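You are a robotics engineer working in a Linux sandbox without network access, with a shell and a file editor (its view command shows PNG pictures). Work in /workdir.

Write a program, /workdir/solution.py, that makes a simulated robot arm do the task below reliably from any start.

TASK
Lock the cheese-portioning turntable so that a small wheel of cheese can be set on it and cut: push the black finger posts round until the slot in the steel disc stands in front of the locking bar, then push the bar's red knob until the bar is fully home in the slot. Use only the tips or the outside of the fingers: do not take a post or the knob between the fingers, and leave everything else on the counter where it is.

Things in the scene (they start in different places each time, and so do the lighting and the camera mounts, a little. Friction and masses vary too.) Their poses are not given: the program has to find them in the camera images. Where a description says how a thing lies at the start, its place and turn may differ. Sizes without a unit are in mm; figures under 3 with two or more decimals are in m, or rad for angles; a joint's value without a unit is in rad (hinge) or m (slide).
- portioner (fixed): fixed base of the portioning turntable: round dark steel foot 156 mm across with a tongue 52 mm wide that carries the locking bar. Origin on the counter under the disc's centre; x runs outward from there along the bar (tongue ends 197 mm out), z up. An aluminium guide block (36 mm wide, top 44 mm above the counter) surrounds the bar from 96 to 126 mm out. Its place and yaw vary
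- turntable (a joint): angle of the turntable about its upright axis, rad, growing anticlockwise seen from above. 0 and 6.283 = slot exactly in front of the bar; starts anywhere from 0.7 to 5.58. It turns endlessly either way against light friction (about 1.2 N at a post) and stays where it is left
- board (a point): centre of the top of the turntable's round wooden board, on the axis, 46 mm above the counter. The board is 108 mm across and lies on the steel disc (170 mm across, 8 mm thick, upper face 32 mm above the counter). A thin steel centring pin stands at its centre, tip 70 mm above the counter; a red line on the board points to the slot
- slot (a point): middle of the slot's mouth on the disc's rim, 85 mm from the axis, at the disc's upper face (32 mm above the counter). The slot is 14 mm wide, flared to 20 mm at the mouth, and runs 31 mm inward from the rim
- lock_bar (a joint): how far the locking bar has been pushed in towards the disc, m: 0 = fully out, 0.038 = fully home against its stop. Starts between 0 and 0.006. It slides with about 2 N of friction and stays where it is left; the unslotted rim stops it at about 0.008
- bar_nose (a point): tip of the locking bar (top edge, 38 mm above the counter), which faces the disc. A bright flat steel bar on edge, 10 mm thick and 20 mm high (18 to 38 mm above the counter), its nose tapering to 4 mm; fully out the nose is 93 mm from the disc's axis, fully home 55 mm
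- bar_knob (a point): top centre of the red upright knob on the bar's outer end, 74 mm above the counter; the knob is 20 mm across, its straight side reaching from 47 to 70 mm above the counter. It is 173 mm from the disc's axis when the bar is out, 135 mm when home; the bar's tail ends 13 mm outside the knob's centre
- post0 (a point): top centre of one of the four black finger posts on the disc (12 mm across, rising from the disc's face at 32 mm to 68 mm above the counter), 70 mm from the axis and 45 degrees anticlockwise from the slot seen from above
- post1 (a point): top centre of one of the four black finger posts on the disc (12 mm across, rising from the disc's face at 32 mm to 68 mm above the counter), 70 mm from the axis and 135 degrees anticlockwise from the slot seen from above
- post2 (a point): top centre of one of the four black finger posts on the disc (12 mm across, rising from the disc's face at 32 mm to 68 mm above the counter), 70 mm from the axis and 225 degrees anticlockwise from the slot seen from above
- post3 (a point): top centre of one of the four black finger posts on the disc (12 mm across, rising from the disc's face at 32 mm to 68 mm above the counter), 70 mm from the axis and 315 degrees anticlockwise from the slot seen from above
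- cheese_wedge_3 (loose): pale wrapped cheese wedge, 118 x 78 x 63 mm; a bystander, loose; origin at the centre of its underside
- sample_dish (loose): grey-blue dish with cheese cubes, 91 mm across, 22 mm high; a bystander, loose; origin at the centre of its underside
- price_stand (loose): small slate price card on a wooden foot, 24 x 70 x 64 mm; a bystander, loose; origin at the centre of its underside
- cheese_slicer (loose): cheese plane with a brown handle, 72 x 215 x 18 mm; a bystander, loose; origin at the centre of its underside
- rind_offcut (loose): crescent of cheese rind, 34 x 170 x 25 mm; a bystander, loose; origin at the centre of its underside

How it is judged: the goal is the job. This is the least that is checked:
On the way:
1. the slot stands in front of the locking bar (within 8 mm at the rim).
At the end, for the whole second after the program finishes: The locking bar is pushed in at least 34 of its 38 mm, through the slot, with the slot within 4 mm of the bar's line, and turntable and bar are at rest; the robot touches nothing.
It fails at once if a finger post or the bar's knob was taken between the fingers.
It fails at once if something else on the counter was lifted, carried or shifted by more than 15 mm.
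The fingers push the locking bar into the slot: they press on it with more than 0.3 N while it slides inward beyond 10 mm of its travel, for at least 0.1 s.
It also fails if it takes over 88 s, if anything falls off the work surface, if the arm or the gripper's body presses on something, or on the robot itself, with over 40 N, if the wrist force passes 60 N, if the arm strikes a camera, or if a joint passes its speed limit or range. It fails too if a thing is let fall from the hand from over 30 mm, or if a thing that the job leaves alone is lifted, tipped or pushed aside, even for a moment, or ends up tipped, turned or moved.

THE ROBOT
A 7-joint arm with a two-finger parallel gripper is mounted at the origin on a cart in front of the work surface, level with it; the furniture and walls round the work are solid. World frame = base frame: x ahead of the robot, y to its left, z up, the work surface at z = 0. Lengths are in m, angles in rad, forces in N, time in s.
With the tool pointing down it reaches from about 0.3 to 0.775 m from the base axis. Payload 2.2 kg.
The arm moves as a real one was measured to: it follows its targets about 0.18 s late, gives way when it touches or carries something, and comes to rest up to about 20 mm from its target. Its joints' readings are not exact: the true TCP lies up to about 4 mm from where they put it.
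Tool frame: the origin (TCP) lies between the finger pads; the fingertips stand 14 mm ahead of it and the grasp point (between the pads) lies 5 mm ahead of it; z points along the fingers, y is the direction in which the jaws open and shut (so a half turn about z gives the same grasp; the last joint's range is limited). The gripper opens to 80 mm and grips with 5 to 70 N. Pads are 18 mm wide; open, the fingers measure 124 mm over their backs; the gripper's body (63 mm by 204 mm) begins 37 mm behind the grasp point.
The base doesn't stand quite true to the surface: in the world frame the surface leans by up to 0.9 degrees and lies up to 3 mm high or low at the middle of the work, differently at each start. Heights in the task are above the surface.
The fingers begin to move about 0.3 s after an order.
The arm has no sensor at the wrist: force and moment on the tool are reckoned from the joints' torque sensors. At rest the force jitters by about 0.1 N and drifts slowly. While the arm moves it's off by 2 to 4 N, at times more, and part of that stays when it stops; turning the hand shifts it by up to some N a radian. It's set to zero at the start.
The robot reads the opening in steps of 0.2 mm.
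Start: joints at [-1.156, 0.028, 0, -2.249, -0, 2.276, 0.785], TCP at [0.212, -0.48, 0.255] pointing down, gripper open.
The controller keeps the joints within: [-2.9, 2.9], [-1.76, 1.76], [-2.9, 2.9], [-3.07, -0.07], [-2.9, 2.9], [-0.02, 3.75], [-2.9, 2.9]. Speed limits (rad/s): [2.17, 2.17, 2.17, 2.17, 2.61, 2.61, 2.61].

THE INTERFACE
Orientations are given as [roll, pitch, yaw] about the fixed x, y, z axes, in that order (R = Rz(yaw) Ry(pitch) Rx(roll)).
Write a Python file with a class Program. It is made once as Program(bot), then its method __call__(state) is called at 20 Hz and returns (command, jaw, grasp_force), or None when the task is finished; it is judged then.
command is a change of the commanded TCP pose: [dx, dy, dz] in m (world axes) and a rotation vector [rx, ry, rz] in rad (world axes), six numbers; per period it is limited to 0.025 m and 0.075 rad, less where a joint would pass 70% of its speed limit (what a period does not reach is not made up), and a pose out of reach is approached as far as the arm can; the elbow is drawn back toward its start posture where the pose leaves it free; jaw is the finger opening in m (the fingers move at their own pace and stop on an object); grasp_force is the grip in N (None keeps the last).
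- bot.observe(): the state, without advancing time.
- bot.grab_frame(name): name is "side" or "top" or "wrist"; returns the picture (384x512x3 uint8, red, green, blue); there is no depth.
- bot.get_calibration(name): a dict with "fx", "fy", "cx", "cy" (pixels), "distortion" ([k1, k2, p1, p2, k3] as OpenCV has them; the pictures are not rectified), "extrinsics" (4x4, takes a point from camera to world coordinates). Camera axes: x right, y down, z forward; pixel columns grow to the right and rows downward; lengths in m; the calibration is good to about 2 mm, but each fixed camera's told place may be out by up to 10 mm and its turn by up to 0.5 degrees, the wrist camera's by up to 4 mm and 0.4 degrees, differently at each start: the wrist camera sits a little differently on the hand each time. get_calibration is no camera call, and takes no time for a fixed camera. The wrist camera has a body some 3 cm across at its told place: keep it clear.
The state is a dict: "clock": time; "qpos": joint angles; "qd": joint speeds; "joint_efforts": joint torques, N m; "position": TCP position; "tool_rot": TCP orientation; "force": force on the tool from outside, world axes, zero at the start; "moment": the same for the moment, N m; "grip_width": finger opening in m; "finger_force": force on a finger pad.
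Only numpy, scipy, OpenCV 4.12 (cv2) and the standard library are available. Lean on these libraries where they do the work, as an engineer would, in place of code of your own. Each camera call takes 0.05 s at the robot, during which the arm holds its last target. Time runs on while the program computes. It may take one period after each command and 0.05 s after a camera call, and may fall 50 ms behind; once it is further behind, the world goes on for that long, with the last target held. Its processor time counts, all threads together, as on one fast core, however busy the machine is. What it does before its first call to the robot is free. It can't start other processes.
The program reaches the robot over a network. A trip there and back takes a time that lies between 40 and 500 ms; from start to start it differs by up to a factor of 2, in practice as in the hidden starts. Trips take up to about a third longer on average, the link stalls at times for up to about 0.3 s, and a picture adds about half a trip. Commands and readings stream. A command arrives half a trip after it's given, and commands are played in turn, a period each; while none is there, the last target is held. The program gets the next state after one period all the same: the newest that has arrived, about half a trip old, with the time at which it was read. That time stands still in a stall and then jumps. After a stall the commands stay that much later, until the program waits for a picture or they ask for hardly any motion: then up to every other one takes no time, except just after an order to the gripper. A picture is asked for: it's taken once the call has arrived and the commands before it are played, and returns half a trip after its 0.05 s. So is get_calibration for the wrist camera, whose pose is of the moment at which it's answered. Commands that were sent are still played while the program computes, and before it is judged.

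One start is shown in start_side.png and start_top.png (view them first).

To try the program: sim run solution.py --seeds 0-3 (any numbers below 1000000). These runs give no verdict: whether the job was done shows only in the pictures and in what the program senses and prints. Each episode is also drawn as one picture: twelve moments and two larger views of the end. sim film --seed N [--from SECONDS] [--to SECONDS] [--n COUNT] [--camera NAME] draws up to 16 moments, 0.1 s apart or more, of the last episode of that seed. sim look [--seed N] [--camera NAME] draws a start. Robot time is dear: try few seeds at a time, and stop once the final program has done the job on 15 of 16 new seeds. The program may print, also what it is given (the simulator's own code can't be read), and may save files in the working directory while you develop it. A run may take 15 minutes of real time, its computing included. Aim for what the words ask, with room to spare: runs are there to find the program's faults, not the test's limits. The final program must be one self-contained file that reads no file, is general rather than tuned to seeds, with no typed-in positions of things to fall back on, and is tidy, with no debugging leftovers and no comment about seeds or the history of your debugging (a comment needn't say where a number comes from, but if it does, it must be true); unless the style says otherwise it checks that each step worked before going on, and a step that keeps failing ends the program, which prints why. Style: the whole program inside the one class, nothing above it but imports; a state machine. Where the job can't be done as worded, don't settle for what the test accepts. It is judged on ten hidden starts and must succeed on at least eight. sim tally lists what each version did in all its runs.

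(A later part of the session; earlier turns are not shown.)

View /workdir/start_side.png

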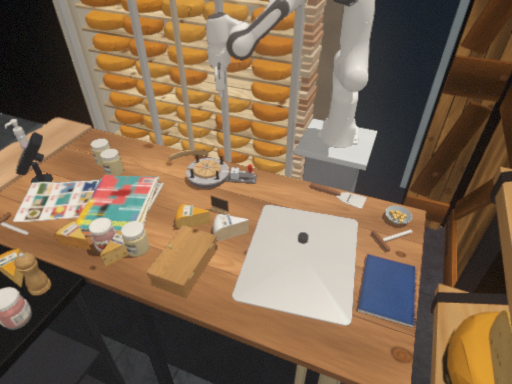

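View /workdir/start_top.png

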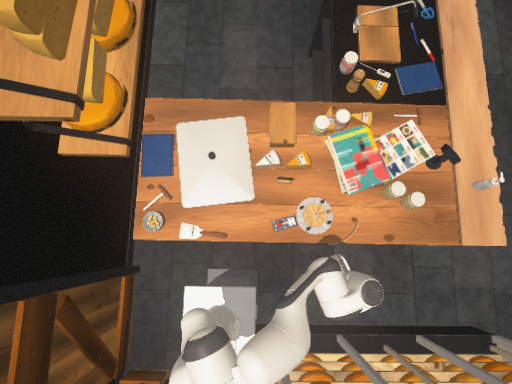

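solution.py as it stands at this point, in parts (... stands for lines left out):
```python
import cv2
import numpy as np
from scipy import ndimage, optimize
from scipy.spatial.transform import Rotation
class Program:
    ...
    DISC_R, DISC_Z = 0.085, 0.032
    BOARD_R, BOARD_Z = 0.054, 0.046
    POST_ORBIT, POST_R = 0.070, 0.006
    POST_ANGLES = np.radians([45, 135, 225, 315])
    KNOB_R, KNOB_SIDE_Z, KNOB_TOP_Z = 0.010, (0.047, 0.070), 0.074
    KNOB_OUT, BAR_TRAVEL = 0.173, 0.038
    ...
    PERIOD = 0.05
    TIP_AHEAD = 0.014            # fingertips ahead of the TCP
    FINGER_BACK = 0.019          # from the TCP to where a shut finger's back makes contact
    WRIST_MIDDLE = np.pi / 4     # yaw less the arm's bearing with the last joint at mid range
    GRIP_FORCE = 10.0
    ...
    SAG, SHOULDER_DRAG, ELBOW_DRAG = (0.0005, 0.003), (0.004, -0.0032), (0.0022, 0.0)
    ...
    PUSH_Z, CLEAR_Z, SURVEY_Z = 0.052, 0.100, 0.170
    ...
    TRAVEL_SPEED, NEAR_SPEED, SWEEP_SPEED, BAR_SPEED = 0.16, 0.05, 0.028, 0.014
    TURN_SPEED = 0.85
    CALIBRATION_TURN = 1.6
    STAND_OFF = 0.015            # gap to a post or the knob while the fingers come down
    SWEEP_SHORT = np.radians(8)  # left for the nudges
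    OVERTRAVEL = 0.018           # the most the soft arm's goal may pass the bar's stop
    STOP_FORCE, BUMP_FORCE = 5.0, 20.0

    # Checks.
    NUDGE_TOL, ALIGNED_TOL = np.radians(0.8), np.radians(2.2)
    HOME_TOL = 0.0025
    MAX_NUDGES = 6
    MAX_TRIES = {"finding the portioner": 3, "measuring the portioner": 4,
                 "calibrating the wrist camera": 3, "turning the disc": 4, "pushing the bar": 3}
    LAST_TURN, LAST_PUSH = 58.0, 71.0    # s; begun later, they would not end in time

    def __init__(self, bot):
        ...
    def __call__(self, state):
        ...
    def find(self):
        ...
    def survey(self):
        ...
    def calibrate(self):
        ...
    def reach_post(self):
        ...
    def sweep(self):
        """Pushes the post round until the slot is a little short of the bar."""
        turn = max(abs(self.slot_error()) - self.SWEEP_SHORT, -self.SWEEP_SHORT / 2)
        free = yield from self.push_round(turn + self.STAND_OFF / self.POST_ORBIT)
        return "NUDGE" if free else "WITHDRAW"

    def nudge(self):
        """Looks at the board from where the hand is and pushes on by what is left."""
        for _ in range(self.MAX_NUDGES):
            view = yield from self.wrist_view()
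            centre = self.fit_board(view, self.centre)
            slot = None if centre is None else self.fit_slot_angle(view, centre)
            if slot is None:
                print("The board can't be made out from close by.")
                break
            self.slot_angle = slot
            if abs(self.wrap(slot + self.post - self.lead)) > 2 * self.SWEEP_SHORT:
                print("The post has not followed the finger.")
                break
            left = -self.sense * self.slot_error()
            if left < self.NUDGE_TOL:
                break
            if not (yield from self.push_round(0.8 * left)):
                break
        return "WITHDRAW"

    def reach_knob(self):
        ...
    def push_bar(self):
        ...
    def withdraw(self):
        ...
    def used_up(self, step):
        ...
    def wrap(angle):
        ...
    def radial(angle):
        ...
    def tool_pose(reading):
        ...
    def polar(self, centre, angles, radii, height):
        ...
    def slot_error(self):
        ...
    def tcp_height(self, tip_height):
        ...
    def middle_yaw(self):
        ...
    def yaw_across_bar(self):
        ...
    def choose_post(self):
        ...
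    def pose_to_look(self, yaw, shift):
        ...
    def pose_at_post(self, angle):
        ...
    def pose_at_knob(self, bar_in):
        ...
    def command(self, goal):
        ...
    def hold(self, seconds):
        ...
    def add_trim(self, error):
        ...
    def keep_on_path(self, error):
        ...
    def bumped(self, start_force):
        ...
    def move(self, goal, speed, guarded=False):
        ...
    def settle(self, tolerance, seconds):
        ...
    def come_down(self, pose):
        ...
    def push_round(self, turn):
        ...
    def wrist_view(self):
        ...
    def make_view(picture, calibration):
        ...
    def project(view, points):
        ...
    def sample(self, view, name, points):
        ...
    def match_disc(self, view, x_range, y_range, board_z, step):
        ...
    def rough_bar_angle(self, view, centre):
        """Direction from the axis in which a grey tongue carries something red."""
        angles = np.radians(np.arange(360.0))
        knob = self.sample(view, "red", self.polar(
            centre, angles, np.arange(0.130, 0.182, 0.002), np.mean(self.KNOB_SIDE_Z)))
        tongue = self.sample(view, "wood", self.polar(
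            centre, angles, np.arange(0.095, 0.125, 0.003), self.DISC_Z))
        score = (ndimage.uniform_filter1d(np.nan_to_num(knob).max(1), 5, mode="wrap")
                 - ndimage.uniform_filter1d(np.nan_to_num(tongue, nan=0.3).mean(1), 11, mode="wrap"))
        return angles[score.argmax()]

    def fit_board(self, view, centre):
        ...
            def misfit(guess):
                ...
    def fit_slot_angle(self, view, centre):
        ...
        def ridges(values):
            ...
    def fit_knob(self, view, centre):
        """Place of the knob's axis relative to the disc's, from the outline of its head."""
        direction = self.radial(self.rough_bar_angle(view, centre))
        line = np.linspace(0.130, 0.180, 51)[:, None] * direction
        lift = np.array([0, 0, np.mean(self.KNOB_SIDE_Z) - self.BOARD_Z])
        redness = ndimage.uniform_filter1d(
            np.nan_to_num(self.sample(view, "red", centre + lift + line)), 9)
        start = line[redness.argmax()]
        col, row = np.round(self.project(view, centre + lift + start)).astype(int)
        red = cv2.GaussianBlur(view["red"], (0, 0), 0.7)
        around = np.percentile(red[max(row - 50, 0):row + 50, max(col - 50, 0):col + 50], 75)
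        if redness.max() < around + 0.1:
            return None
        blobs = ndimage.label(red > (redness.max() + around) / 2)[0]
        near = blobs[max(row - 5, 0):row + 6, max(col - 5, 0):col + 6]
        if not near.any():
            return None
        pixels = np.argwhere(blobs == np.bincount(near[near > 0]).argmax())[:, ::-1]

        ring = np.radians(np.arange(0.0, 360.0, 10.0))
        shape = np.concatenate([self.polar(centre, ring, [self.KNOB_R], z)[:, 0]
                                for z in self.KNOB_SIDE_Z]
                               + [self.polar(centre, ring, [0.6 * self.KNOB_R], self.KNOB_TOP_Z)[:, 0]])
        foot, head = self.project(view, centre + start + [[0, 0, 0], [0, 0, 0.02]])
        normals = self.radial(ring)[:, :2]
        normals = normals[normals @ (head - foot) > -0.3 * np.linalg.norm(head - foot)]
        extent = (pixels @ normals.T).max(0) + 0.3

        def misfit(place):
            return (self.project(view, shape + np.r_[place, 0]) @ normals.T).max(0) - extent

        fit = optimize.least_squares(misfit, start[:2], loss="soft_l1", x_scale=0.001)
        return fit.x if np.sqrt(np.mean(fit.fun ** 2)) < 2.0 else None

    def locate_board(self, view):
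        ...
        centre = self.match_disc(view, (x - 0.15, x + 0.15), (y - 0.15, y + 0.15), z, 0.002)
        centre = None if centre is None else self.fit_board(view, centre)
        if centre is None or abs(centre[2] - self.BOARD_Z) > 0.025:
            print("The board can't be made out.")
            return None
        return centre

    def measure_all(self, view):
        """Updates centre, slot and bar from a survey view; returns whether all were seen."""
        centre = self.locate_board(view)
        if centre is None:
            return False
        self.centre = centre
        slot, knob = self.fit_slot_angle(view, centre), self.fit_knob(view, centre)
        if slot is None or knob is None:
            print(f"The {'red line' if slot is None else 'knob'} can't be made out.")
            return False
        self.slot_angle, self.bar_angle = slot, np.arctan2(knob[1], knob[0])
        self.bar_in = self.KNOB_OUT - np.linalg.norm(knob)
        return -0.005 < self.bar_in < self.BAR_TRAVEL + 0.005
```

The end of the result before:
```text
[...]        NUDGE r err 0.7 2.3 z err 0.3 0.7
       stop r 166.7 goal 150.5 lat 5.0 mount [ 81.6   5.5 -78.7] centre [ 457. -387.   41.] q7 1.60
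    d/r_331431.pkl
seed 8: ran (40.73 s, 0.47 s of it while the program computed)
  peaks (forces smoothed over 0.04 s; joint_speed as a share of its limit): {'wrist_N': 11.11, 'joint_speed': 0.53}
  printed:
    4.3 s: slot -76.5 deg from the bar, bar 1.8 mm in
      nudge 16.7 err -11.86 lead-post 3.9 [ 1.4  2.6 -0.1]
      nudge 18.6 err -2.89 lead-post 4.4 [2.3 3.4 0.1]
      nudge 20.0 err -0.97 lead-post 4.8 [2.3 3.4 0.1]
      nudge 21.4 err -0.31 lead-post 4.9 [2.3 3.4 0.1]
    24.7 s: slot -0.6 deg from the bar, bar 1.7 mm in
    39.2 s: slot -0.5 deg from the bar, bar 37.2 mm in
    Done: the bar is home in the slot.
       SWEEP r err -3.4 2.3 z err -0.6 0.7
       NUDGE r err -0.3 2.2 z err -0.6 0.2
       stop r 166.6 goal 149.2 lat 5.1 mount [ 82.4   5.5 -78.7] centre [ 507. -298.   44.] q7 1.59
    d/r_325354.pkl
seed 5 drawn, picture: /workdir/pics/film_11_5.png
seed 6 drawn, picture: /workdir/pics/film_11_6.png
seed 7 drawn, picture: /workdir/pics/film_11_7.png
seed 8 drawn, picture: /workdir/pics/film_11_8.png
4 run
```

```bash
cd /workdir; cat > ed3.py <<'E'
exec(open('ed.py').read().split("rep('''  ")[0])
rep('''        turn = max(abs(self.slot_error()) - self.SWEEP_SHORT, -self.SWEEP_SHORT / 2)
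        free = yield from self.push_round(turn + self.STAND_OFF / self.POST_ORBIT)
''','''        left = abs(self.slot_error())
        centre = self.measure_close((yield from self.wrist_view()))
        if centre is None:
            return "WITHDRAW"
        self.centre[:2] = centre[:2]     # seen at the height the fingers work at
        turn = max(left - self.SWEEP_SHORT, -self.SWEEP_SHORT / 2)
        free = yield from self.push_round(turn + self.STAND_OFF / self.POST_ORBIT)
''')
between('''            view = yield from self.wrist_view()
            centre = self.fit_board''','''                print("The post has''','''            if self.measure_close((yield from self.wrist_view())) is None:
                break
            if abs(self.wrap(self.slot_angle + self.post - self.lead)) > 2 * self.SWEEP_SHORT:
''')
rep('''    def measure_all(''','''    def measure_close(self, view):
        """Updates the slot from a view taken beside a post; returns the board's centre."""
        centre = self.fit_board(view, self.centre)
        slot = None if centre is None else self.fit_slot_angle(view, centre)
        if slot is None:
            print("The board can't be made out from close by.")
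            return None
        self.slot_angle = slot
        return centre

    def measure_all(''')
rep("HOME_TOL = 0.0025","HOME_TOL = 0.003")
rep('''        shape = np.concatenate([self.polar(centre, ring, [self.KNOB_R], z)[:, 0]
                                for z in self.KNOB_SIDE_Z]
                               + [self.polar(centre, ring, [0.6 * self.KNOB_R], self.KNOB_TOP_Z)[:, 0]])
''','''        rims = [(self.KNOB_R, z) for z in self.KNOB_SIDE_Z] + [(0.6 * self.KNOB_R, self.KNOB_TOP_Z)]
        shape = np.concatenate([self.polar(centre, ring, [r], z)[:, 0] for r, z in rims])
''')
rep('''        score = (ndimage.uniform_filter1d(np.nan_to_num(knob).max(1), 5, mode="wrap")
                 - ndimage.uniform_filter1d(np.nan_to_num(tongue, nan=0.3).mean(1), 11, mode="wrap"))
        return angles[score.argmax()]
''','''        red = ndimage.uniform_filter1d(np.nan_to_num(knob).max(1), 5, mode="wrap")
        wood = ndimage.uniform_filter1d(np.nan_to_num(tongue, nan=0.3).mean(1), 11, mode="wrap")
        return angles[np.argmax(red - wood)]
''')
open('solution.py','w').write(s)
E
python3 ed3.py; cat solution.py wrap.txt > dev.py; sim run dev.py --seeds 9-10; sed -n 1,330p solution.py
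```

```text
seed 9: ran (42.88 s, 0.3 s of it while the program computed)
  peaks (forces smoothed over 0.04 s; joint_speed as a share of its limit): {'wrist_N': 9.34, 'joint_speed': 0.52}
  printed:
    4.3 s: slot +75.7 deg from the bar, bar 6.0 mm in
      nudge 21.2 err 13.56 lead-post 5.6 [ 0.8  0.4 -0.5]
      nudge 23.3 err 1.84 lead-post 4.7 [ 0.7  0.2 -0.3]
      nudge 24.8 err 0.08 lead-post 4.4 [ 0.5 -0.  -0.3]
    28.3 s: slot -0.1 deg from the bar, bar 5.6 mm in
    41.3 s: slot -0.1 deg from the bar, bar 37.5 mm in
    Done: the bar is home in the slot.
       SWEEP r err -2.2 2.0 z err -1.8 2.6
       NUDGE r err -0.8 0.5 z err 0.3 0.8
       stop r 166.0 goal 148.4 lat 1.3 mount [ 80.7   2.4 -78.7] centre [ 501. -324.   45.] q7 1.39
    d/r_333475.pkl
seed 10: ran (50.57 s, 0.37 s of it while the program computed)
  peaks (forces smoothed over 0.04 s; joint_speed as a share of its limit): {'wrist_N': 10.93, 'joint_speed': 0.52}
  printed:
    3.9 s: slot -176.4 deg from the bar, bar -0.9 mm in
      nudge 24.7 err -15.49 lead-post 7.5 [ 2.1  0.7 -0.7]
      nudge 26.9 err -3.14 lead-post 7.5 [ 1.8  1.  -0.3]
      nudge 28.5 err -0.83 lead-post 7.7 [ 1.7  1.1 -0.3]
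      nudge 29.9 err -0.23 lead-post 7.8 [ 1.7  1.1 -0.3]
    35.2 s: slot -0.0 deg from the bar, bar -0.9 mm in
    49.1 s: slot -0.1 deg from the bar, bar 36.7 mm in
    Done: the bar is home in the slot.
       SWEEP r err -2.4 2.8 z err -2.5 2.5
       NUDGE r err 0.1 2.1 z err -1.4 0.5
       stop r 168.9 goal 147.2 lat 2.8 mount [ 83.9   7.6 -78.7] centre [ 483. -329.   43.] q7 2.35
    d/r_346479.pkl
seed 9 drawn, picture: /workdir/pics/film_13_9.png
seed 10 drawn, picture: /workdir/pics/film_13_10.png
2 run
import cv2
import numpy as np
from scipy import ndimage, optimize
from scipy.spatial.transform import Rotation


class Program:
    """Turns the portioner's slot to the locking bar, then pushes the bar home.

    The hand points down and stays shut; all pushing is done with the back of one finger.
    Each state is a generator that yields one command a period and returns the next state:

        FIND -> SURVEY -> DONE                                     bar seen home
                SURVEY -> CALIBRATE -> REACH_POST                  the first time
                SURVEY -> REACH_POST -> SWEEP -> NUDGE -> WITHDRAW -> SURVEY
                SURVEY -> REACH_KNOB -> PUSH_BAR -> WITHDRAW -> SURVEY

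    Lengths are in m, angles in rad, forces in N; heights of parts are above the counter.
    """

    # The portioner.
    DISC_R, DISC_Z = 0.085, 0.032
    BOARD_R, BOARD_Z = 0.054, 0.046
    POST_ORBIT, POST_R = 0.070, 0.006
    POST_ANGLES = np.radians([45, 135, 225, 315])
    KNOB_R, KNOB_SIDE_Z, KNOB_TOP_Z = 0.010, (0.047, 0.070), 0.074
    KNOB_OUT, BAR_TRAVEL = 0.173, 0.038

    # The hand.
    PERIOD = 0.05
    TIP_AHEAD = 0.014            # fingertips ahead of the TCP
    FINGER_BACK = 0.019          # from the TCP to where a shut finger's back makes contact
    WRIST_MIDDLE = np.pi / 4     # yaw less the arm's bearing with the last joint at mid range
    GRIP_FORCE = 10.0

    # How far the arm stays behind its target, as (outward, upward): always, and from
    # friction while the shoulder leans forward and while the elbow opens.
    SAG, SHOULDER_DRAG, ELBOW_DRAG = (0.0005, 0.003), (0.004, -0.0032), (0.0022, 0.0)

    # Heights of the fingertips.
    PUSH_Z, CLEAR_Z, SURVEY_Z = 0.052, 0.100, 0.170

    # Motion.
    TRAVEL_SPEED, NEAR_SPEED, SWEEP_SPEED, BAR_SPEED = 0.16, 0.05, 0.028, 0.014
    TURN_SPEED = 0.85
    CALIBRATION_TURN = 1.6
    STAND_OFF = 0.015            # gap to a post or the knob while the fingers come down
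    SWEEP_SHORT = np.radians(8)  # left for the nudges
    OVERTRAVEL = 0.018           # the most the soft arm's goal may pass the bar's stop
    STOP_FORCE, BUMP_FORCE = 5.0, 20.0

    # Checks.
    NUDGE_TOL, ALIGNED_TOL = np.radians(0.8), np.radians(2.2)
    HOME_TOL = 0.003
    MAX_NUDGES = 6
    MAX_TRIES = {"finding the portioner": 3, "measuring the portioner": 4,
                 "calibrating the wrist camera": 3, "turning the disc": 4, "pushing the bar": 3}
    LAST_TURN, LAST_PUSH = 58.0, 71.0    # s; begun later, they would not end in time

    def __init__(self, bot):
        self.bot = bot
        self.states = {
            "FIND": self.find, "SURVEY": self.survey, "CALIBRATE": self.calibrate,
            "REACH_POST": self.reach_post, "SWEEP": self.sweep, "NUDGE": self.nudge,
            "REACH_KNOB": self.reach_knob, "PUSH_BAR": self.push_bar, "WITHDRAW": self.withdraw,
        }
        self.state, self.activity = "FIND", None
        self.tries = dict.fromkeys(self.MAX_TRIES, 0)
        self.now = None              # newest reading
        self.wrist = self.mount = None   # wrist camera's calibration and its pose on the hand
        self.calibrated = False
        self.goal = None             # wanted x, y, z, yaw of the TCP
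        self.trim = np.zeros(3)      # added to the goal to make up for the arm's give
        self.drag = np.zeros(2)      # way the shoulder and the elbow last moved, -1 to 1
        self.sent = None             # the arm's target
        self.centre = None           # centre of the board's top
        self.bar_angle = self.slot_angle = self.bar_in = None
        self.sense = 1.0             # way the disc is being turned
        self.post = self.lead = 0.0  # pushed post's angle from the slot; the hand's own angle
        self.push_dir = np.zeros(3)

    def __call__(self, state):
        self.now = state
        while self.state in self.states:
            if self.activity is None:
                self.activity = self.states[self.state]()
            try:
                return next(self.activity), 0.0, self.GRIP_FORCE
            except StopIteration as finished:
                self.state, self.activity = finished.value, None
        return None

    # ------------------------------------------------------------------ states

    def find(self):
        """Finds the portioner roughly in the top camera, and how the wrist camera sits."""
        if self.goal is None:
            self.wrist = self.bot.get_calibration("wrist")
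            now = self.bot.observe()
            self.mount = np.linalg.inv(self.tool_pose(now)) @ self.wrist["extrinsics"]
            self.goal = np.r_[now["position"], now["tool_rot"][2]]
            self.sent = self.goal.copy()
        if self.used_up("finding the portioner"):
            return "FAILED"
        yield from self.hold(0.1)
        view = self.make_view(self.bot.grab_frame("top"), self.bot.get_calibration("top"))
        centre = self.match_disc(view, (0.15, 0.90), (-0.90, 0.90), self.BOARD_Z, 0.004)
        if centre is None:
            return "FIND"
        self.centre, self.bar_angle = centre, self.rough_bar_angle(view, centre)
        return "SURVEY"

    def survey(self):
        """Measures disc and bar from above and picks what is left to do."""
        yaw = self.yaw_across_bar()
        yield from self.move(self.pose_to_look(yaw, 0.035 * self.radial(self.bar_angle)),
                             self.TRAVEL_SPEED)
        if not self.measure_all((yield from self.wrist_view())):
            return "FAILED" if self.used_up("measuring the portioner") else "SURVEY"
        if abs(self.wrap(self.yaw_across_bar() - yaw)) > 0.3:
            return "FAILED" if self.used_up("measuring the portioner") else "SURVEY"

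        off = self.slot_error()
        print(f"{self.now['clock']:.1f} s: slot {np.degrees(off):+.1f} deg from the bar, "
              f"bar {1000 * self.bar_in:.1f} mm in")
        aligned = abs(off) < self.ALIGNED_TOL
        if aligned and self.bar_in > self.BAR_TRAVEL - self.HOME_TOL:
            print("Done: the bar is home in the slot.")
            return "DONE"
        bar_next = aligned or self.bar_in > self.BAR_TRAVEL / 3
        if self.now["clock"] > (self.LAST_PUSH if bar_next else self.LAST_TURN):
            print("Stopped: no time left for another try.")
            return "FAILED"
        if bar_next:
            return "FAILED" if self.used_up("pushing the bar") else "REACH_KNOB"
        if not self.calibrated:
            return "FAILED" if self.used_up("calibrating the wrist camera") else "CALIBRATE"
        return "FAILED" if self.used_up("turning the disc") else "REACH_POST"

    def calibrate(self):
        """Looks again with the hand turned: the board's seeming shift is the mount's error."""
        first = self.tool_pose(self.now)[:2, :2]
        side = 1.0 if self.choose_post()[1] + np.pi > self.goal[3] else -1.0
        yield from self.move(self.pose_to_look(self.goal[3] + side * self.CALIBRATION_TURN, 0.0),
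                             self.TRAVEL_SPEED)
        centre = self.locate_board((yield from self.wrist_view()))
        if centre is None:
            return "SURVEY"
        second = self.tool_pose(self.now)[:2, :2]
        error = np.linalg.solve(second - first, (centre - self.centre)[:2])
        if np.linalg.norm(error) > 0.015:
            print("The two views of the board disagree.")
            return "SURVEY"
        self.mount[:2, 3] -= error
        self.centre[:2] -= first @ error
        self.calibrated = True
        return "REACH_POST"

    def reach_post(self):
        """Lowers the fingers behind a post."""
        self.sense = -np.sign(self.slot_error())
        self.post, post_angle = self.choose_post()
        self.lead = post_angle - self.sense * self.STAND_OFF / self.POST_ORBIT
        self.push_dir = self.sense * self.radial(self.lead + np.pi / 2)
        down = yield from self.come_down(self.pose_at_post(self.lead))
        return "SWEEP" if down else "WITHDRAW"

    def sweep(self):
        """Pushes the post round until the slot is a little short of the bar."""
        left = abs(self.slot_error())
        centre = self.measure_close((yield from self.wrist_view()))
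        if centre is None:
            return "WITHDRAW"
        self.centre[:2] = centre[:2]     # seen at the height the fingers work at
        turn = max(left - self.SWEEP_SHORT, -self.SWEEP_SHORT / 2)
        free = yield from self.push_round(turn + self.STAND_OFF / self.POST_ORBIT)
        return "NUDGE" if free else "WITHDRAW"

    def nudge(self):
        """Looks at the board from where the hand is and pushes on by what is left."""
        for _ in range(self.MAX_NUDGES):
            if self.measure_close((yield from self.wrist_view())) is None:
                break
            if abs(self.wrap(self.slot_angle + self.post - self.lead)) > 2 * self.SWEEP_SHORT:
                print("The post has not followed the finger.")
                break
            left = -self.sense * self.slot_error()
            if left < self.NUDGE_TOL:
                break
            if not (yield from self.push_round(0.8 * left)):
                break
        return "WITHDRAW"

    def reach_knob(self):
        """Lowers the fingers outside the knob."""
        self.push_dir = -self.radial(self.bar_angle)
        down = yield from self.come_down(self.pose_at_knob(self.bar_in - self.STAND_OFF))
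        return "PUSH_BAR" if down else "WITHDRAW"

    def push_bar(self):
        """Pushes the knob inward along the bar, at the last slowly, until the stop is felt."""
        start_force = sliding_force = self.now["force"]
        depth = self.bar_in - self.STAND_OFF
        while depth < self.BAR_TRAVEL + self.OVERTRAVEL and not self.bumped(start_force):
            error = self.goal[:3] - self.now["position"]
            pace = self.keep_on_path(error - (error @ self.push_dir) * self.push_dir)
            if depth < self.BAR_TRAVEL:
                sliding_force = self.now["force"]
            elif (sliding_force - self.now["force"]) @ self.push_dir > self.STOP_FORCE:
                break
            else:
                pace = 0.5
            depth += pace * self.BAR_SPEED * self.PERIOD
            yield self.command(self.pose_at_knob(depth))
        yield from self.hold(0.3)
        return "WITHDRAW"

    def withdraw(self):
        """Backs away from what was pushed and lifts the fingers clear."""
        behind = np.clip((self.goal[:3] - self.now["position"]) @ self.push_dir, 0.0, 0.02)
        back = self.goal - np.r_[(behind + 0.010) * self.push_dir, 0.0]
        yield from self.move(back, self.NEAR_SPEED)
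        yield from self.move(np.r_[back[:2], self.tcp_height(self.CLEAR_Z + 0.01), back[3]],
                             self.TRAVEL_SPEED / 2)
        self.trim[:] = 0.0
        return "SURVEY"

    def used_up(self, step):
        """Counts a try at a step; says so if there have been too many."""
        self.tries[step] += 1
        if self.tries[step] > self.MAX_TRIES[step]:
            print(f"Stopped: {step} keeps failing.")
            return True
        return False

    # ---------------------------------------------------------------- geometry

    @staticmethod
    def wrap(angle):
        return (angle + np.pi) % (2 * np.pi) - np.pi

    @staticmethod
    def radial(angle):
        return np.stack([np.cos(angle), np.sin(angle), np.zeros_like(angle)], axis=-1)

    @staticmethod
    def tool_pose(reading):
        pose = np.eye(4)
        pose[:3, :3] = Rotation.from_euler("xyz", reading["tool_rot"]).as_matrix()
        pose[:3, 3] = reading["position"]
        return pose

    def polar(self, centre, angles, radii, height):
        """Grid of points [angle, radius] round the axis at a height above the counter."""
        return (centre + [0, 0, height - self.BOARD_Z]
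                + self.radial(angles)[:, None] * np.asarray(radii)[None, :, None])

    def slot_error(self):
        return self.wrap(self.slot_angle - self.bar_angle)

    def tcp_height(self, tip_height):
        return self.centre[2] - self.BOARD_Z + tip_height + self.TIP_AHEAD

    def middle_yaw(self):
        return np.arctan2(self.centre[1], self.centre[0]) + self.WRIST_MIDDLE

    def yaw_across_bar(self):
        """The yaw nearest the wrist's mid range that turns a finger's back to the knob."""
        middle = self.middle_yaw()
        return middle + self.wrap(2 * (self.bar_angle + np.pi / 2 - middle)) / 2

    def choose_post(self):
        """The post that keeps the wrist nearest mid range: its angle from the slot and from x."""
        turn, middle = -self.slot_error(), self.middle_yaw() - np.pi
        halfway = self.wrap(self.slot_angle + self.POST_ANGLES + turn / 2 - middle)
        best = np.argmin(np.abs(halfway))
        return self.POST_ANGLES[best], middle + halfway[best] - turn / 2

    def pose_to_look(self, yaw, shift):
        """Wrist camera over the board, a little higher after each failed measurement."""
        spot = self.centre + shift + (0.025 - self.mount[0, 3]) * self.radial(yaw)
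        height = self.SURVEY_Z + 0.015 * self.tries["measuring the portioner"]
        return np.r_[spot[:2], self.tcp_height(height), yaw]

    def pose_at_post(self, angle):
        """Finger against a post at this angle, with the wrist camera over the board."""
        spot = (self.centre + self.POST_ORBIT * self.radial(angle)
                - self.sense * (self.POST_R + self.FINGER_BACK) * self.radial(angle + np.pi / 2))
        return np.r_[spot[:2], self.tcp_height(self.PUSH_Z), angle + np.pi]

    def pose_at_knob(self, bar_in):
        """Finger against the knob with the bar this far in."""
        reach = self.KNOB_OUT - bar_in + self.KNOB_R + self.FINGER_BACK
        spot = self.centre + reach * self.radial(self.bar_angle)
        return np.r_[spot[:2], self.tcp_height(self.PUSH_Z), self.yaw_across_bar()]

    # ------------------------------------------------------------------ motion

    def command(self, goal):
        """The command that brings the arm to this goal, allowing for its sag and friction."""
        outward = self.radial(np.arctan2(goal[1], goal[0]))
        moved = (goal - self.goal)[:3]
        joints = moved @ outward - np.array([0.8 * moved[2], 0.0])
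        self.drag = np.clip(self.drag + joints / 0.0008, -1.0, 1.0)
        out, up = self.SAG + self.drag @ [self.SHOULDER_DRAG, self.ELBOW_DRAG]
        self.goal = goal.copy()
        step = goal + np.r_[self.trim + out * outward + [0, 0, up], 0.0] - self.sent
        step[:3] *= min(1.0, 0.02 / max(np.linalg.norm(step[:3]), 1e-9))
        self.sent += step
        return np.r_[step[:3], 0.0, 0.0, step[3]]

    def hold(self, seconds):
        for _ in range(round(seconds / self.PERIOD)):
            yield self.command(self.goal)

    def add_trim(self, error):
        """Integral action, slow enough to be stable with a second's delay in the loop."""
        self.trim = np.clip(self.trim + 1.0 * self.PERIOD * np.clip(error, -0.008, 0.008),
                            -0.025, 0.025)

    def keep_on_path(self, error):
        """Trims out an error across the path; returns the share of full speed to go on at."""
        self.add_trim(error)
        return np.interp(np.linalg.norm(error), [0.003, 0.007], [1.0, 0.3])

    def bumped(self, start_force):
        if np.linalg.norm(self.now["force"] - start_force) < self.BUMP_FORCE:
            return False
        print(f"Unexpected force in {self.state}.")
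        return True
```

```bash
cd /workdir; cat > ed4.py <<'E'
exec(open('ed.py').read().split("rep('''  ")[0])
between('        side = 1.0 if','        centre = self.locate_board((yield','''        turn = np.copysign(self.CALIBRATION_TURN, self.choose_post()[1] + np.pi - self.goal[3])
        if abs(self.goal[3] + turn - self.middle_yaw()) > self.WRIST_SWING:
            turn = -turn
        yield from self.move(self.pose_to_look(self.goal[3] + turn, 0.0), self.TRAVEL_SPEED)
''')
rep("    GRIP_FORCE = 10.0\n","    WRIST_SWING = 2.4            # usable turn either side of that\n    GRIP_FORCE = 10.0\n")
open('solution.py','w').write(s)
E
python3 ed4.py; md5sum solution.py; sim run solution.py --seeds 100-103
```

```text
9364be1b1fc3fdf1dda352880a4f63d7  solution.py
seed 100: ran (44.56 s, 0.51 s of it while the program computed)
  peaks (forces smoothed over 0.04 s; joint_speed as a share of its limit): {'wrist_N': 9.11, 'joint_speed': 0.47}
  printed:
    4.3 s: slot +60.7 deg from the bar, bar 2.3 mm in
    28.2 s: slot -0.0 deg from the bar, bar 2.1 mm in
    43.0 s: slot +0.1 deg from the bar, bar 37.1 mm in
    Done: the bar is home in the slot.
seed 101: ran (59.56 s, 0.64 s of it while the program computed)
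  peaks (forces smoothed over 0.04 s; joint_speed as a share of its limit): {'wrist_N': 10.7, 'joint_speed': 0.55}
  printed:
    4.5 s: slot -175.2 deg from the bar, bar 5.3 mm in
    The fingers did not get into place in REACH_POST.
    18.8 s: slot -175.2 deg from the bar, bar 5.0 mm in
    42.7 s: slot -0.8 deg from the bar, bar 5.2 mm in
    58.0 s: slot -0.9 deg from the bar, bar 37.6 mm in
    Done: the bar is home in the slot.
seed 102: ran (42.93 s, 0.67 s of it while the program computed)
  peaks (forces smoothed over 0.04 s; joint_speed as a share of its limit): {'wrist_N': 9.51, 'joint_speed': 0.54}
  printed:
    4.1 s: slot -92.5 deg from the bar, bar 0.5 mm in
    27.6 s: slot -0.8 deg from the bar, bar -0.1 mm in
    41.5 s: slot -0.7 deg from the bar, bar 36.8 mm in
    Done: the bar is home in the slot.
seed 103: ran (62.83 s, 0.64 s of it while the program computed)
  peaks (forces smoothed over 0.04 s; joint_speed as a share of its limit): {'wrist_N': 2.48, 'joint_speed': 0.52}
  printed:
    4.3 s: slot -80.1 deg from the bar, bar 0.1 mm in
    27.7 s: slot -0.5 deg from the bar, bar -0.4 mm in
    The fingers did not get into place in REACH_KNOB.
    38.7 s: slot -0.5 deg from the bar, bar -0.7 mm in
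    The fingers did not get into place in REACH_KNOB.
    49.8 s: slot -0.5 deg from the bar, bar -0.7 mm in
    The fingers did not get into place in REACH_KNOB.
    61.2 s: slot -0.5 deg from the bar, bar -0.6 mm in
    Stopped: pushing the bar keeps failing.
seed 100 drawn, picture: /workdir/pics/film_17_100.png
seed 101 drawn, picture: /workdir/pics/film_17_101.png
seed 102 drawn, picture: /workdir/pics/film_17_102.png
seed 103 drawn, picture: /workdir/pics/film_17_103.png
4 run
```

```bash
cd /workdir; cat solution.py wrap.txt > dev.py; sim run dev.py --seeds 103 | tee o.txt; f=$(grep -o 'd/r_.*pkl' o.txt); cat > t7.py <<'E'
import pickle,sys,numpy as np
np.set_printoptions(precision=1,suppress=True,linewidth=180)
L,V=pickle.load(open(sys.argv[1],'rb'))
for s,st,g,t,d,c in L[::4]:
    if s.startswith('REACH') and st['clock']<40:
        print(s,'%.2f'%st['clock'],'gz %.0f'%(g[2]*1000),'err',(g[:3]-st['position'])*1000,'trim',t*1000,'F',st['force'],'qd %.3f'%np.abs(st['qd']).max())
E
python3 t7.py $f
```

```text
seed 103: ran (62.56 s, 0.59 s of it while the program computed)
  peaks (forces smoothed over 0.04 s; joint_speed as a share of its limit): {'wrist_N': 2.41, 'joint_speed': 0.52}
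  printed:
    4.0 s: slot -80.1 deg from the bar, bar 0.1 mm in
      nudge 18.6 err -10.86 lead-post 2.9 [ 0.6 -0.5 -1. ]
      nudge 20.6 err -2.90 lead-post 3.6 [ 1.7  0.5 -0.4]
      nudge 22.2 err -0.94 lead-post 3.9 [ 1.7  0.6 -0.4]
      nudge 23.7 err -0.34 lead-post 4.1 [ 1.7  0.6 -0.4]
    27.3 s: slot -0.5 deg from the bar, bar -0.5 mm in
    The fingers did not get into place in REACH_KNOB.
    38.7 s: slot -0.6 deg from the bar, bar -0.7 mm in
    The fingers did not get into place in REACH_KNOB.
    49.8 s: slot -0.5 deg from the bar, bar -0.7 mm in
    The fingers did not get into place in REACH_KNOB.
    61.0 s: slot -0.5 deg from the bar, bar -0.7 mm in
    Stopped: pushing the bar keeps failing.
       SWEEP r err -2.4 2.4 z err -0.3 1.2
       NUDGE r err -1.5 2.4 z err -2.1 -0.4
    d/r_318317.pkl
seed 103 drawn, picture: /workdir/pics/film_18_103.png
1 run
REACH_POST 7.60 gz 170 err [-3.   2.  -6.5] trim [0. 0. 0.] F [-1.1 -0.9 -0.6] qd 0.002
REACH_POST 7.88 gz 149 err [-11.9   4.4 -27.2] trim [0. 0. 0.] F [-1.1 -0.9 -0.6] qd 0.002
REACH_POST 8.07 gz 125 err [-22.1   6.7 -50.4] trim [0. 0. 0.] F [-0.9 -1.4 -0.1] qd 0.060
REACH_POST 8.23 gz 110 err [-27.    6.9 -60.8] trim [0. 0. 0.] F [-0.3 -1.   1. ] qd 0.703
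REACH_POST 8.47 gz 108 err [-19.6   3.4 -39.8] trim [0. 0. 0.] F [ 0.7 -1.4  2.5] qd 1.235
REACH_POST 8.67 gz 108 err [ -9.1   2.  -16.1] trim [0. 0. 0.] F [-0.4  0.9 -1. ] qd 1.014
REACH_POST 8.82 gz 108 err [-3.4  1.2 -3. ] trim [0. 0. 0.] F [ 0.2  2.6 -0.6] qd 0.531
REACH_POST 9.08 gz 108 err [-2.2  0.2  1.7] trim [0. 0. 0.] F [0.4 0.5 1.2] qd 0.044
REACH_POST 9.28 gz 105 err [-2.2  0.2 -1. ] trim [0. 0. 0.] F [0.4 0.6 0.7] qd 0.010
REACH_POST 9.47 gz 95 err [ -2.3   0.2 -11.5] trim [0. 0. 0.] F [0.2 0.7 0.6] qd 0.003
REACH_POST 9.68 gz 80 err [ -2.3   0.2 -26.1] trim [0. 0. 0.] F [0.1 0.8 0.5] qd 0.004
REACH_POST 9.88 gz 67 err [ -2.5   0.3 -38.6] trim [0. 0. 0.] F [-0.3  0.2  0.9] qd 0.069
REACH_POST 10.05 gz 60 err [ -2.3  -0.1 -38.9] trim [0. 0. 0.] F [-0.3  0.3  1.2] qd 0.156
REACH_POST 10.28 gz 60 err [ -1.1  -1.2 -22.2] trim [0. 0. 0.] F [-0.8  1.2  0.1] qd 0.205
REACH_POST 10.47 gz 60 err [ 0.7 -2.3 -8.1] trim [0. 0. 0.] F [-0.5  1.2  1.4] qd 0.149
REACH_POST 10.62 gz 60 err [ 1.8 -3.1 -1.3] trim [0. 0. 0.] F [-1.4  1.   0.5] qd 0.063
REACH_POST 10.82 gz 60 err [ 2.1 -3.2  0.2] trim [ 0.3 -0.5  0. ] F [-1.2  1.4  0.4] qd 0.011
REACH_POST 10.98 gz 60 err [ 2.  -3.1  0.2] trim [ 0.7 -1.1  0.1] F [-1.1  1.4  0.6] qd 0.011
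REACH_POST 11.27 gz 60 err [ 2.1 -3.   0.2] trim [ 1.1 -1.7  0.1] F [-1.4  1.4  0.6] qd 0.010
REACH_POST 11.45 gz 60 err [ 2.2 -2.9  0.2] trim [ 1.6 -2.3  0.2] F [-1.4  1.7  0.6] qd 0.011
REACH_POST 11.68 gz 60 err [ 2.3 -2.3  0.1] trim [ 2.  -2.8  0.2] F [-1.4  1.8  0.1] qd 0.008
REACH_POST 11.84 gz 60 err [ 2.  -1.8 -0.1] trim [ 2.5 -3.2  0.2] F [-1.8  1.9  0.1] qd 0.009
REACH_KNOB 26.64 gz 178 err [ 0.4  2.2 -1.1] trim [0. 0. 0.] F [-1.3  1.7 -0.9] qd 0.026
REACH_KNOB 27.56 gz 172 err [ 0.9 18.3 -6.6] trim [0. 0. 0.] F [-1.6  2.3 -1.3] qd 0.002
REACH_KNOB 27.73 gz 159 err [  0.6  52.  -19.3] trim [0. 0. 0.] F [-1.6  2.3 -1.4] qd 0.002
REACH_KNOB 27.97 gz 143 err [  1.   94.  -34.4] trim [0. 0. 0.] F [-1.8  1.4 -1. ] qd 0.059
REACH_KNOB 28.15 gz 126 err [  1.5 123.1 -44.2] trim [0. 0. 0.] F [-2.  -0.3 -0.9] qd 0.233
REACH_KNOB 28.33 gz 113 err [ -0.7 124.7 -44.9] trim [0. 0. 0.] F [-1.7 -0.4 -0.6] qd 0.388
REACH_KNOB 28.55 gz 107 err [ -1.7  90.6 -32.6] trim [0. 0. 0.] F [-0.8  1.2 -0.2] qd 0.468
REACH_KNOB 28.76 gz 107 err [  0.2  45.  -16.9] trim [0. 0. 0.] F [-0.5 -0.2 -0.4] qd 0.427
REACH_KNOB 28.91 gz 107 err [ 2.2 19.5 -9.3] trim [0. 0. 0.] F [-1.8  0.7 -0.6] qd 0.316
REACH_KNOB 29.17 gz 107 err [ 3.7  0.7 -4.6] trim [0. 0. 0.] F [-2.   1.   0.6] qd 0.034
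REACH_KNOB 29.35 gz 107 err [ 3.7  0.4 -4.5] trim [ 0.7  0.1 -0.9] F [-2.1  1.   0.9] qd 0.002
REACH_KNOB 29.45 gz 107 err [ 3.7  0.5 -4.5] trim [ 1.5  0.2 -1.8] F [-2.1  1.3  1.1] qd 0.012
REACH_KNOB 29.74 gz 107 err [ 3.8  0.9 -4.5] trim [ 2.2  0.4 -2.7] F [-2.3  1.7  0.9] qd 0.043
REACH_KNOB 29.96 gz 107 err [ 3.5  0.7 -4.6] trim [ 3.   0.5 -3.6] F [-2.6  1.8  0.8] qd 0.041
REACH_KNOB 30.17 gz 107 err [ 3.2  0.5 -4.6] trim [ 3.6  0.6 -4.5] F [-2.8  1.9  0.6] qd 0.038
REACH_KNOB 30.29 gz 107 err [ 3.1  0.4 -4.3] trim [ 4.3  0.7 -5.4] F [-2.9  1.9  0.4] qd 0.038
REACH_KNOB 30.57 gz 107 err [ 3.  -0.1 -2.9] trim [ 4.9  0.7 -6.1] F [-2.6  1.9  0.6] qd 0.032
REACH_KNOB 30.73 gz 107 err [ 3.  -0.3 -2.1] trim [ 5.5  0.7 -6.6] F [-2.5  2.2  0.4] qd 0.031
REACH_KNOB 30.97 gz 107 err [ 2.9 -0.6 -1.1] trim [ 6.1  0.6 -6.9] F [-2.4  2.4  0.3] qd 0.029
REACH_KNOB 31.16 gz 107 err [ 2.9 -0.8 -0.3] trim [ 6.6  0.5 -7. ] F [-1.9  2.5  0.6] qd 0.029
REACH_KNOB 31.27 gz 107 err [ 2.9 -0.8  0. ] trim [ 7.2  0.3 -7. ] F [-1.8  3.   0.6] qd 0.026
REACH_KNOB 31.56 gz 107 err [ 2.9 -0.9  0.6] trim [ 7.8  0.1 -6.9] F [-1.8  3.1  0.7] qd 0.024
REACH_KNOB 31.74 gz 106 err [ 2.9 -0.9 -0.4] trim [ 8.1  0.  -6.9] F [-1.8  3.2  0.9] qd 0.020
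REACH_KNOB 31.88 gz 97 err [ 2.9 -0.8 -9. ] trim [ 8.1  0.  -6.9] F [-1.7  3.3  0.9] qd 0.020
REACH_KNOB 32.09 gz 83 err [  2.9  -0.8 -23.1] trim [ 8.1  0.  -6.9] F [-1.7  3.3  0.9] qd 0.019
REACH_KNOB 32.32 gz 69 err [  2.   -0.6 -36.9] trim [ 8.1  0.  -6.9] F [-2.9  3.5  0.9] qd 0.072
REACH_KNOB 32.54 gz 60 err [ -1.9   0.2 -37.8] trim [ 8.1  0.  -6.9] F [-2.   3.1  0.8] qd 0.195
REACH_KNOB 32.73 gz 59 err [ -2.2   0.  -26.3] trim [ 8.1  0.  -6.9] F [-1.8  2.5 -0.1] qd 0.242
REACH_KNOB 32.93 gz 59 err [ -2.   -0.2 -11.5] trim [ 8.1  0.  -6.9] F [-2.9  2.5 -1.7] qd 0.244
REACH_KNOB 33.09 gz 59 err [-2.2 -0.3 -1.4] trim [ 8.1  0.  -6.9] F [-2.1  2.2 -0.7] qd 0.184
REACH_KNOB 33.35 gz 59 err [-2.9 -0.1  5.9] trim [ 8.   0.  -6.6] F [-2.4  3.7  0.7] qd 0.022
REACH_KNOB 33.54 gz 59 err [-3.7  0.1  5.7] trim [ 7.3  0.  -5.4] F [-2.7  3.3  0.8] qd 0.009
REACH_KNOB 33.77 gz 59 err [-3.8  0.1  5.7] trim [ 6.5  0.1 -4.3] F [-2.7  3.5  0.8] qd 0.007
REACH_KNOB 33.92 gz 59 err [-3.8  0.1  5.7] trim [ 5.7  0.1 -3.1] F [-2.5  3.5  0.7] qd 0.006
REACH_KNOB 34.10 gz 59 err [-3.8  0.2  5.7] trim [ 5.   0.1 -2. ] F [-2.7  3.6  0.8] qd 0.004
REACH_KNOB 34.29 gz 59 err [-3.7  0.4  5.7] trim [ 4.2  0.2 -0.8] F [-2.5  3.6  0.7] qd 0.007
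REACH_KNOB 34.45 gz 59 err [-3.7  0.5  5.7] trim [3.5 0.3 0.3] F [-2.5  3.6  0.8] qd 0.003
REACH_KNOB 34.77 gz 59 err [-3.6  0.7  5.7] trim [2.7 0.4 1.5] F [-2.4  3.7  0.9] qd 0.003
REACH_KNOB 38.95 gz 175 err [-1.7  7.2 -0.1] trim [0. 0. 0.] F [-2.2  3.7  0.6] qd 0.002
REACH_KNOB 39.14 gz 165 err [-1.8 33.2 -9.6] trim [0. 0. 0.] F [-2.3  3.6  0.5] qd 0.002
REACH_KNOB 39.24 gz 150 err [ -2.   73.9 -24.5] trim [0. 0. 0.] F [-2.1  3.6  0.5] qd 0.002
REACH_KNOB 39.50 gz 134 err [ -2.  117.3 -40.4] trim [0. 0. 0.] F [-2.5  2.5  0.7] qd 0.059
REACH_KNOB 39.74 gz 119 err [  0.4 134.2 -47. ] trim [0. 0. 0.] F [-0.9  0.7  0.4] qd 0.273
REACH_KNOB 39.93 gz 109 err [ -0.2 123.2 -43.3] trim [0. 0. 0.] F [-2.1  1.   0.9] qd 0.425
```

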